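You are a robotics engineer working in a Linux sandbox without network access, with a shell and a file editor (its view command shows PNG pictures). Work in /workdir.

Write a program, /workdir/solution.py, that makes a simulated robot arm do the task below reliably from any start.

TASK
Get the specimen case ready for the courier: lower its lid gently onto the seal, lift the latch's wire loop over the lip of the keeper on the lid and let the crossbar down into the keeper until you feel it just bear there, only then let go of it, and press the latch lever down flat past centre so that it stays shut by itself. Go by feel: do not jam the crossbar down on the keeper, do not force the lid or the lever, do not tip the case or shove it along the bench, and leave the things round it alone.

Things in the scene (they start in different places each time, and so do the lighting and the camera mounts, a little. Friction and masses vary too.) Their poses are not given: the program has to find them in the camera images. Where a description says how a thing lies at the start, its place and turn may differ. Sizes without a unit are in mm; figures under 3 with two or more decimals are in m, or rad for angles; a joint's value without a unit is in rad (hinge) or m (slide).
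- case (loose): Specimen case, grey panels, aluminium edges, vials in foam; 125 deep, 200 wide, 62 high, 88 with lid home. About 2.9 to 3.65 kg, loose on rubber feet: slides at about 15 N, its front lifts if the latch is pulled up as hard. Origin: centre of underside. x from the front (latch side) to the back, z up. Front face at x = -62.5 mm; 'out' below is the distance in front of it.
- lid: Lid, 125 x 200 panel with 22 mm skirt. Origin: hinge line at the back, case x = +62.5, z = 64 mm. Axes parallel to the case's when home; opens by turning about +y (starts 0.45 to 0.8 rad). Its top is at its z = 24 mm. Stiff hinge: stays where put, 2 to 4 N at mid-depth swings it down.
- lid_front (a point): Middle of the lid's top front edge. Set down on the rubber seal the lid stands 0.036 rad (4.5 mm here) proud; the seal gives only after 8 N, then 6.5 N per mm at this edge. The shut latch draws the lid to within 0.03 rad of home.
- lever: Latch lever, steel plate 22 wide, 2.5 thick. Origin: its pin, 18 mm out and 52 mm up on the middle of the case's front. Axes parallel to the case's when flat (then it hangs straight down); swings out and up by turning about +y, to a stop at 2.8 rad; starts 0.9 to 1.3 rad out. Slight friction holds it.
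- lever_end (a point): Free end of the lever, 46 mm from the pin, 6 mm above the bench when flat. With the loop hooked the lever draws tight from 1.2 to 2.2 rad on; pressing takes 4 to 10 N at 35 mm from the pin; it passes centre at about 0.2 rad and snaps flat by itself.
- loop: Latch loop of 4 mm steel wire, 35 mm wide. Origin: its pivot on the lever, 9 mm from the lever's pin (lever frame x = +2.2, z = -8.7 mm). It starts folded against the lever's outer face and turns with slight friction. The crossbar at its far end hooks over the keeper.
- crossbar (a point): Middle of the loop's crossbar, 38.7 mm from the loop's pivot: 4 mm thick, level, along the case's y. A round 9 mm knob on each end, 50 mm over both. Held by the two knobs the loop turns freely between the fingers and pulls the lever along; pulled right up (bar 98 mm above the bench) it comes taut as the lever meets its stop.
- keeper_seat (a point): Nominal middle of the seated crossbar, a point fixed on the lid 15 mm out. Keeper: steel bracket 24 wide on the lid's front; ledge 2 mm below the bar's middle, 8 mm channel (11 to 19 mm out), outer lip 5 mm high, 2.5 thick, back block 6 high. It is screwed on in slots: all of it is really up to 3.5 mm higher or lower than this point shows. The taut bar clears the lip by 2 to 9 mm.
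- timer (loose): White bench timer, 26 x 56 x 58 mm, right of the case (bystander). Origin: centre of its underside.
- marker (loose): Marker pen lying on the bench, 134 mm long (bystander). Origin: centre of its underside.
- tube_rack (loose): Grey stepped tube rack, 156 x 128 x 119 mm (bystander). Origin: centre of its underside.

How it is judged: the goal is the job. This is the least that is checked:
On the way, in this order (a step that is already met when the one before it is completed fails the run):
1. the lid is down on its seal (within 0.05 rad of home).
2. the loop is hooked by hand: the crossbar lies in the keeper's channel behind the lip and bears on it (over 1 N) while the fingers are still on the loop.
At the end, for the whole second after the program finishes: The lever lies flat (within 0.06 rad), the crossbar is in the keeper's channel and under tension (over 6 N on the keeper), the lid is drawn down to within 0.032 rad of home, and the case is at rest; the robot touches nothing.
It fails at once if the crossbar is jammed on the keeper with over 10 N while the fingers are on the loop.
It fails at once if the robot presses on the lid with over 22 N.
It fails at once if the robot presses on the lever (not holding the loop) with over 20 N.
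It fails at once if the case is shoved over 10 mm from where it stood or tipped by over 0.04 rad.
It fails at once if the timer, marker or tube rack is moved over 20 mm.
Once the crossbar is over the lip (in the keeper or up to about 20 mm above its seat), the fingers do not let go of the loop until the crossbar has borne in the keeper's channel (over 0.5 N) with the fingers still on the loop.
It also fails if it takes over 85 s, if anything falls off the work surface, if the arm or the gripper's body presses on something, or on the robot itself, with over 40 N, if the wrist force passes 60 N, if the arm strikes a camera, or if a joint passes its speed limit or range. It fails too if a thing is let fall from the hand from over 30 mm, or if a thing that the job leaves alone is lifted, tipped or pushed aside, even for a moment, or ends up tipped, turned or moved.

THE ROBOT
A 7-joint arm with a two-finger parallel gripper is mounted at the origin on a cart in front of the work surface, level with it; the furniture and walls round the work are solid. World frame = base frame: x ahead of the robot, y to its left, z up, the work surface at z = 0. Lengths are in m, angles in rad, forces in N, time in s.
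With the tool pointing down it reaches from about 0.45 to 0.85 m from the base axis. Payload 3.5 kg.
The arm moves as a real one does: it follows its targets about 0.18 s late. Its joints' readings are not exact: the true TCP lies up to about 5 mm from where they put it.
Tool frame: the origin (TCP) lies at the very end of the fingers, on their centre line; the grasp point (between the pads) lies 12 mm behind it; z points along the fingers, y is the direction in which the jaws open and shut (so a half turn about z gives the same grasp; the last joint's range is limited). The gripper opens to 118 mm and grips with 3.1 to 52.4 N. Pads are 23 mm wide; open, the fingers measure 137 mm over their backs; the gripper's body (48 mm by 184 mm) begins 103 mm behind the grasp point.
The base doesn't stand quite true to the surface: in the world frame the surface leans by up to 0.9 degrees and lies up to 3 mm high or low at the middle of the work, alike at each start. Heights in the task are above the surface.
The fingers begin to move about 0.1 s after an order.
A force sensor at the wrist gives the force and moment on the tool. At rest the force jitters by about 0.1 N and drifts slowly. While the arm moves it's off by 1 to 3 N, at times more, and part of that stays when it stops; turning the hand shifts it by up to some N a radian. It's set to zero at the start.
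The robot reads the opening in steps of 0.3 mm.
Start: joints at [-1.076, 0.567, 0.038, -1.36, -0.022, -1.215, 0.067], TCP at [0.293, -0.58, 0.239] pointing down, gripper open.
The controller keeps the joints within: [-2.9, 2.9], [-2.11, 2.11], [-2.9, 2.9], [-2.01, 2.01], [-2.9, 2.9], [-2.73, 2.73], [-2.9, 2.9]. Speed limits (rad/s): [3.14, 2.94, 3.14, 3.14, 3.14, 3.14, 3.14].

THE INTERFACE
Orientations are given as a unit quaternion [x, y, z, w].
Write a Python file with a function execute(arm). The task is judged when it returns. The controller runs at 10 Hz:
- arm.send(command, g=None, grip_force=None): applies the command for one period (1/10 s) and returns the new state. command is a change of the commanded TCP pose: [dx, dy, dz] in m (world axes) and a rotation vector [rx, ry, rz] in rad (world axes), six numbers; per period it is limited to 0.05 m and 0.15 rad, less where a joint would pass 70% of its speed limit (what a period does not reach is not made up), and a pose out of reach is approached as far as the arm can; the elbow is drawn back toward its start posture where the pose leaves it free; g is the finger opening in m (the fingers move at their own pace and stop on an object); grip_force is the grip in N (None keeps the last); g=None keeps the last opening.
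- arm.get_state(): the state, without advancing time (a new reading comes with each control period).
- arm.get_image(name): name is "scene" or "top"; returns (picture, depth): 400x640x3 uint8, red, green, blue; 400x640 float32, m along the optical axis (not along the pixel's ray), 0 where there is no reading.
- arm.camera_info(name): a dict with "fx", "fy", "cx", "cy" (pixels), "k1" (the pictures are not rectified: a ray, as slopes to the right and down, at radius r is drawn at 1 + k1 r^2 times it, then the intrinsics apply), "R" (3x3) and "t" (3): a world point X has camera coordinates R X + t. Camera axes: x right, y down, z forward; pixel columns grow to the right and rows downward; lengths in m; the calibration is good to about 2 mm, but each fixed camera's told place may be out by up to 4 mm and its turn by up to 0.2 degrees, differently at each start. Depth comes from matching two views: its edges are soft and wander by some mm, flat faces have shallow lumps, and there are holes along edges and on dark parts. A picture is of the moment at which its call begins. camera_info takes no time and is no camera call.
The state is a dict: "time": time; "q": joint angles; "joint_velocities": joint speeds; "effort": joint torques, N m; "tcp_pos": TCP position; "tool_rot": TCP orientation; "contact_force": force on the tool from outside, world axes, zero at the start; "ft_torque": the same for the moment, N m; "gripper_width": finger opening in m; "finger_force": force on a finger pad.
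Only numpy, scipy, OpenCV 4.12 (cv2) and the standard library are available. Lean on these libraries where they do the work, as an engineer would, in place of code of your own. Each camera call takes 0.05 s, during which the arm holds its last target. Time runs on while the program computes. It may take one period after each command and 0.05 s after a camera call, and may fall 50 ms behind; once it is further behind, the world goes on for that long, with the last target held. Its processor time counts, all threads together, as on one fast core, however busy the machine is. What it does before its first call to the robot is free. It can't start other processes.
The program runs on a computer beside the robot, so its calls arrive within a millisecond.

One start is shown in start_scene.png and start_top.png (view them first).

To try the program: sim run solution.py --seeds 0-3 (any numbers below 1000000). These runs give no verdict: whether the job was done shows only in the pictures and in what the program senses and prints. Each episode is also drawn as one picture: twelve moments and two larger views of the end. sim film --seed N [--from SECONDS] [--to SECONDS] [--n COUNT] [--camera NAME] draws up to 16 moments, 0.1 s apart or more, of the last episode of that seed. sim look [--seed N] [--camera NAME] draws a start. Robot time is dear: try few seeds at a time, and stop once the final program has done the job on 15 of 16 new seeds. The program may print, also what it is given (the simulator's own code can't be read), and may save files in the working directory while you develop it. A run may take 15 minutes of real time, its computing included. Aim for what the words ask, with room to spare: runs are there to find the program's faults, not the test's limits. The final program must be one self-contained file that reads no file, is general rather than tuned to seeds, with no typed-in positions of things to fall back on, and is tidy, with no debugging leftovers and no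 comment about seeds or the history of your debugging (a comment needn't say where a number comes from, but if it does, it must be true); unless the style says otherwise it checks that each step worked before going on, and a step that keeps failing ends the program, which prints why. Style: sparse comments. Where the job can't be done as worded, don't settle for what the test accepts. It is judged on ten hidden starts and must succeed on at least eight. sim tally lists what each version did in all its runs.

View /workdir/start_scene.png

View /workdir/start_top.png

```bash
cd /workdir; ls -la; sim --help; nproc; python3 -c "import numpy,scipy,cv2;print(numpy.__version__,scipy.__version__,cv2.__version__)"; python3 -c "import matplotlib"
```

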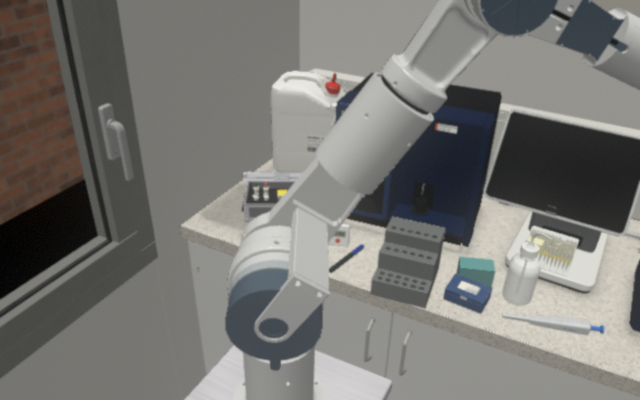

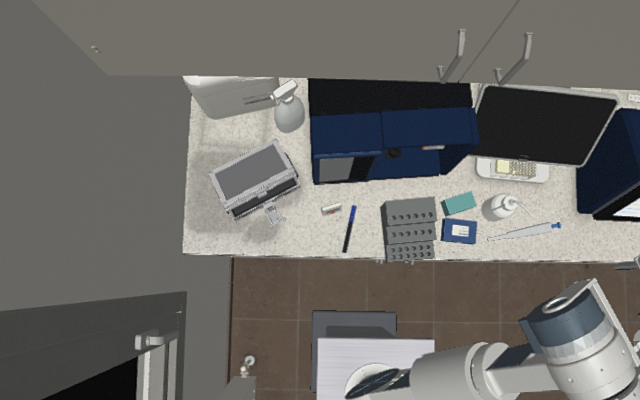

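```text
total 660
drwxr-xr-x  3 agent agent   4096 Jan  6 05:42 .
drwxr-xr-x 23 root  root    4096 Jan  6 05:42 ..
drwxr-xr-x  2 agent agent   4096 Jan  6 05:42 pics
-rw-r--r--  1 agent agent 311642 Jan  1  1970 start_scene.png
-rw-r--r--  1 agent agent 347332 Jan  1  1970 start_top.png
usage: sim [-h] {run,look,film,tally} ...

positional arguments:
  {run,look,film,tally}

options:
  -h, --help            show this help message and exit
4
2.3.5 1.16.1 4.12.0
Traceback (most recent call last):
  File "<string>", line 1, in <module>
    import matplotlib
ModuleNotFoundError: No module named 'matplotlib'
```

```bash
cd /workdir; sim run --help; sim look --help; sim film --help; mkdir -p d; cat > grab.py <<'E'
import numpy as np, pickle, time, os
def execute(arm):
    o={'state':arm.get_state()}
    for n in ('top','scene'):
        o[n]=[arm.get_image(n) for _ in range(4)]
        o[n+'_i']=arm.camera_info(n)
    print(o['state'],o['top_i'],o['scene_i'])
    pickle.dump(o,open('d/g_%d.pkl'%(time.time()*1000),'wb'))
E
sim run grab.py --seeds 0-5; ls d pics
```

```text
usage: sim run [-h] [--seeds SEEDS] [--film] program

positional arguments:
  program

options:
  -h, --help     show this help message and exit
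  --seeds SEEDS
  --film
usage: sim look [-h] [--seed SEED] [--camera CAMERA]

options:
  -h, --help       show this help message and exit
  --seed SEED
  --camera CAMERA
usage: sim film [-h] [--seed SEED] [--from START] [--to STOP] [--n N]
                [--camera CAMERA]

options:
  -h, --help       show this help message and exit
  --seed SEED
  --from START
  --to STOP
  --n N
  --camera CAMERA
seed 0: ran (1.7 s)
  peaks (forces smoothed over 0.04 s; joint_speed as a share of its limit): {'wrist_N': 0.03, 'joint_speed': 0.0}
  printed:
    {'time': 0.0, 'q': array([-1.0762208 ,  0.56743733,  0.03860751, -1.36060786, -0.02201817,
           -1.21532148,  0.06701428]), 'joint_velocities': array([-0.00115248, -0.00038025, -0.00088975, -0.00044141,  0.00094996,
            0.0020543 ,  0.00026446]), 'effort': array([ 3.99414883e-01, -3.92468540e+01, -1.47971726e+00,  1.18571847e+01,
           -5.48303467e-01,  1.19364882e-02,  7.50276414e-03]), 'tcp_pos': array([ 0.29299597, -0.57989788,  0.23776324]), 'tool_rot': array([ 8.51744273e-01, -5.23957280e-01, -5.72990676e-04, -3.67007288e-04]), 'contact_force': array([0., 0., 0.]), 'ft_torque': array([-0.00223784, -0.00144752, -0.00336606]), 'finger_force': 0.0, 'gripper_width': 0.11799000000000001} {'fx': 526.5665310356658, 'fy': 526.5665310356658, 'cx': 320.19851582037217, 'cy': 202.81174736500196, 'k1': -0.0949260772212029, 'R': array([[ 4.08145028e-03, -9.99991312e-01,  8.47017483e-04],
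           [-9.92529018e-01, -4.15427759e-03, -1.21938059e-01],
           [ 1.21940519e-01, -3.43005305e-04, -9.92537351e-01]]), 't': array([0.17958826, 0.51886993, 1.37872154])} {'fx': 549.3558997434726, 'fy': 549.3558997434726, 'cx': 329.1479253967478, 'cy': 199.8631125102653, 'k1': -0.06814827410419566, 'R': array([[ 0.44337116, -0.8956812 , -0.03431032],
           [-0.48742211, -0.20880138, -0.84783351],
           [ 0.7522245 ,  0.39262854, -0.52915134]]), 't': array([-0.07409661,  0.37137125,  0.97272213])}
seed 1: ran (1.7 s)
  peaks (forces smoothed over 0.04 s; joint_speed as a share of its limit): {'wrist_N': 0.03, 'joint_speed': 0.0}
  printed:
    {'time': 0.0, 'q': array([-1.07621158,  0.56744579,  0.03859464, -1.36061705, -0.02201557,
           -1.21529708,  0.06699605]), 'joint_velocities': array([-9.92006497e-04,  2.72946433e-05,  1.20393040e-03,  5.07941570e-04,
            1.08770956e-03,  1.22132203e-03,  5.78857112e-04]), 'effort': array([ 4.00514056e-01, -3.92386752e+01, -1.47578536e+00,  1.18669208e+01,
           -5.41017813e-01,  1.50777558e-02,  7.37470469e-03]), 'tcp_pos': array([ 0.29299693, -0.57990023,  0.23775493]), 'tool_rot': array([ 8.51748436e-01, -5.23950516e-01, -5.71058097e-04, -3.63706132e-04]), 'contact_force': array([0., 0., 0.]), 'ft_torque': array([ 0.00332166, -0.00759981,  0.00224848]), 'finger_force': 0.0, 'gripper_width': 0.11799000000000001} {'fx': 526.5665310356658, 'fy': 526.5665310356658, 'cx': 320.19851582037217, 'cy': 202.81174736500196, 'k1': -0.0949260772212029, 'R': array([[-0.01920349, -0.99980409,  0.00479564],
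           [-0.99506982,  0.01864533, -0.09740845],
           [ 0.09729995, -0.00664257, -0.99523294]]), 't': array([0.17057822, 0.48260443, 1.38903891])} {'fx': 549.3558997434726, 'fy': 549.3558997434726, 'cx': 329.1479253967478, 'cy': 199.8631125102653, 'k1': -0.06814827410419566, 'R': array([[ 0.45639141, -0.88970948, -0.01113254],
           [-0.47183499, -0.23139021, -0.85078218],
           [ 0.754373  ,  0.3935424 , -0.52540056]]), 't': array([-0.07544203,  0.38861296,  0.95478248])}
seed 2: ran (1.7 s)
  peaks (forces smoothed over 0.04 s; joint_speed as a share of its limit): {'wrist_N': 0.03, 'joint_speed': 0.0}
  printed:
    {'time': 0.0, 'q': array([-1.07619916,  0.5674461 ,  0.03860057, -1.36060873, -0.0220256 ,
           -1.21528968,  0.0670022 ]), 'joint_velocities': array([ 0.00062899,  0.00046514,  0.00067673, -0.00124144,  0.00095224,
            0.00066138,  0.00023964]), 'effort': array([ 3.99267333e-01, -3.92461824e+01, -1.48800937e+00,  1.18570955e+01,
           -5.46062772e-01,  1.24915780e-02, -1.34400087e-03]), 'tcp_pos': array([ 0.2930079 , -0.5799028 ,  0.23775791]), 'tool_rot': array([ 8.51752265e-01, -5.23944301e-01, -5.65649976e-04, -3.57307505e-04]), 'contact_force': array([0., 0., 0.]), 'ft_torque': array([ 0.00083655,  0.00436433, -0.00237698]), 'finger_force': 0.0, 'gripper_width': 0.11799000000000001} {'fx': 526.5665310356658, 'fy': 526.5665310356658, 'cx': 320.19851582037217, 'cy': 202.81174736500196, 'k1': -0.0949260772212029, 'R': array([[-0.0290028 , -0.99955461, -0.00702999],
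           [-0.99268871,  0.02962653, -0.11701025],
           [ 0.11716641,  0.00358496, -0.99310583]]), 't': array([0.18399478, 0.49624261, 1.40578198])} {'fx': 549.3558997434726, 'fy': 549.3558997434726, 'cx': 329.1479253967478, 'cy': 199.8631125102653, 'k1': -0.06814827410419566, 'R': array([[ 0.45755508, -0.88916989, -0.00450035],
           [-0.47456733, -0.23991971, -0.84689101],
           [ 0.75195027,  0.389635  , -0.53174746]]), 't': array([-0.08888194,  0.37241123,  0.98293307])}
seed 3: ran (1.7 s)
  peaks (forces smoothed over 0.04 s; joint_speed as a share of its limit): {'wrist_N': 0.03, 'joint_speed': 0.0}
  printed:
    {'time': 0.0, 'q': array([-1.07620811,  0.56744444,  0.03859136, -1.36060977, -0.02200315,
           -1.21530194,  0.06700511]), 'joint_velocities': array([ 5.61669366e-05,  6.81721284e-04, -1.97473764e-04, -9.85930872e-04,
            4.20578241e-04, -2.79366522e-04,  9.65296778e-05]), 'effort': array([ 4.07571040e-01, -3.92426898e+01, -1.48373926e+00,  1.18496261e+01,
           -5.46275408e-01,  1.72388122e-02,  9.08167446e-03]), 'tcp_pos': array([ 0.29300134, -0.57989933,  0.23775813]), 'tool_rot': array([ 8.51745075e-01, -5.23955982e-01, -5.67156492e-04, -3.67165923e-04]), 'contact_force': array([0., 0., 0.]), 'ft_torque': array([-0.00221071, -0.00307329, -0.00469959]), 'finger_force': 0.0, 'gripper_width': 0.11799000000000001} {'fx': 526.5665310356658, 'fy': 526.5665310356658, 'cx': 320.19851582037217, 'cy': 202.81174736500196, 'k1': -0.0949260772212029, 'R': array([[-0.01259244, -0.9999005 , -0.00635809],
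           [-0.99441767,  0.01318907, -0.10468782],
           [ 0.10476127,  0.00500432, -0.99448481]]), 't': array([0.17722365, 0.49640935, 1.40522632])} {'fx': 549.3558997434726, 'fy': 549.3558997434726, 'cx': 329.1479253967478, 'cy': 199.8631125102653, 'k1': -0.06814827410419566, 'R': array([[ 0.48194938, -0.87607154,  0.01494838],
           [-0.45538085, -0.26501911, -0.84993715],
           [ 0.74856735,  0.40281947, -0.526672  ]]), 't': array([-0.08211412,  0.38607906,  0.97271534])}
seed 4: ran (1.7 s)
  peaks (forces smoothed over 0.04 s; joint_speed as a share of its limit): {'wrist_N': 0.03, 'joint_speed': 0.0}
  printed:
    {'time': 0.0, 'q': array([-1.0762094 ,  0.56744617,  0.03859797, -1.36060238, -0.02201364,
           -1.21530257,  0.06698509]), 'joint_velocities': array([-3.72377232e-04, -4.13082252e-04, -4.84711353e-04, -1.82596315e-04,
            8.41459678e-04,  1.68518095e-04,  9.36843883e-05]), 'effort': array([ 4.02202470e-01, -3.92528017e+01, -1.48672809e+00,  1.18585954e+01,
           -5.49996088e-01,  2.32589231e-02, -3.32533647e-03]), 'tcp_pos': array([ 0.29300297, -0.57990308,  0.23775984]), 'tool_rot': array([ 8.51752360e-01, -5.23944143e-01, -5.66322835e-04, -3.63190140e-04]), 'contact_force': array([0., 0., 0.]), 'ft_torque': array([ 0.0087291 , -0.00626961,  0.00937406]), 'finger_force': 0.0, 'gripper_width': 0.11799000000000001} {'fx': 526.5665310356658, 'fy': 526.5665310356658, 'cx': 320.19851582037217, 'cy': 202.81174736500196, 'k1': -0.0949260772212029, 'R': array([[-0.03084768, -0.99952019,  0.00279587],
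           [-0.9916783 ,  0.03025563, -0.1251349 ],
           [ 0.12499026, -0.00663272, -0.9921358 ]]), 't': array([0.17698634, 0.5201637 , 1.37218394])} {'fx': 549.3558997434726, 'fy': 549.3558997434726, 'cx': 329.1479253967478, 'cy': 199.8631125102653, 'k1': -0.06814827410419566, 'R': array([[ 0.45033913, -0.89285511, -0.00210339],
           [-0.48786099, -0.24409341, -0.83809908],
           [ 0.74778762,  0.37845498, -0.54551399]]), 't': array([-0.08209396,  0.38095011,  0.97523126])}
seed 5: ran (1.7 s)
  peaks (forces smoothed over 0.04 s; joint_speed as a share of its limit): {'wrist_N': 0.03, 'joint_speed': 0.0}
  printed:
    {'time': 0.0, 'q': array([-1.07620741,  0.56743639,  0.03859557, -1.36062384, -0.02201189,
           -1.21531416,  0.06698229]), 'joint_velocities': array([-0.00059334, -0.00089852,  0.0003528 , -0.00045851,  0.00090429,
           -0.00099572, -0.00054257]), 'effort': array([ 4.05613866e-01, -3.92547882e+01, -1.47923200e+00,  1.18458614e+01,
           -5.51471988e-01,  1.04603633e-02,  1.08404464e-02]), 'tcp_pos': array([ 0.29299649, -0.57989074,  0.23775832]), 'tool_rot': array([ 8.51753033e-01, -5.23943034e-01, -5.76614550e-04, -3.68678963e-04]), 'contact_force': array([0., 0., 0.]), 'ft_torque': array([-0.00073771,  0.00197462,  0.00316533]), 'finger_force': 0.0, 'gripper_width': 0.11799000000000001} {'fx': 526.5665310356658, 'fy': 526.5665310356658, 'cx': 320.19851582037217, 'cy': 202.81174736500196, 'k1': -0.0949260772212029, 'R': array([[-1.88129192e-02, -9.99822988e-01,  2.56399261e-04],
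           [-9.91255061e-01,  1.86182011e-02, -1.30639834e-01],
           [ 1.30611936e-01, -2.71187371e-03, -9.91429860e-01]]), 't': array([0.17582592, 0.50735214, 1.40296681])} {'fx': 549.3558997434726, 'fy': 549.3558997434726, 'cx': 329.1479253967478, 'cy': 199.8631125102653, 'k1': -0.06814827410419566, 'R': array([[ 0.44358288, -0.89603474, -0.01886741],
           [-0.46512662, -0.21216446, -0.8594437 ],
           [ 0.76608842,  0.39001024, -0.51088213]]), 't': array([-0.0646666 ,  0.40169098,  0.95192392])}
6 run
d:
g_1799214149542.pkl
g_1799214149578.pkl
g_1799214150000.pkl
g_1799214152271.pkl
g_1799214155983.pkl
g_1799214156055.pkl

pics:
```

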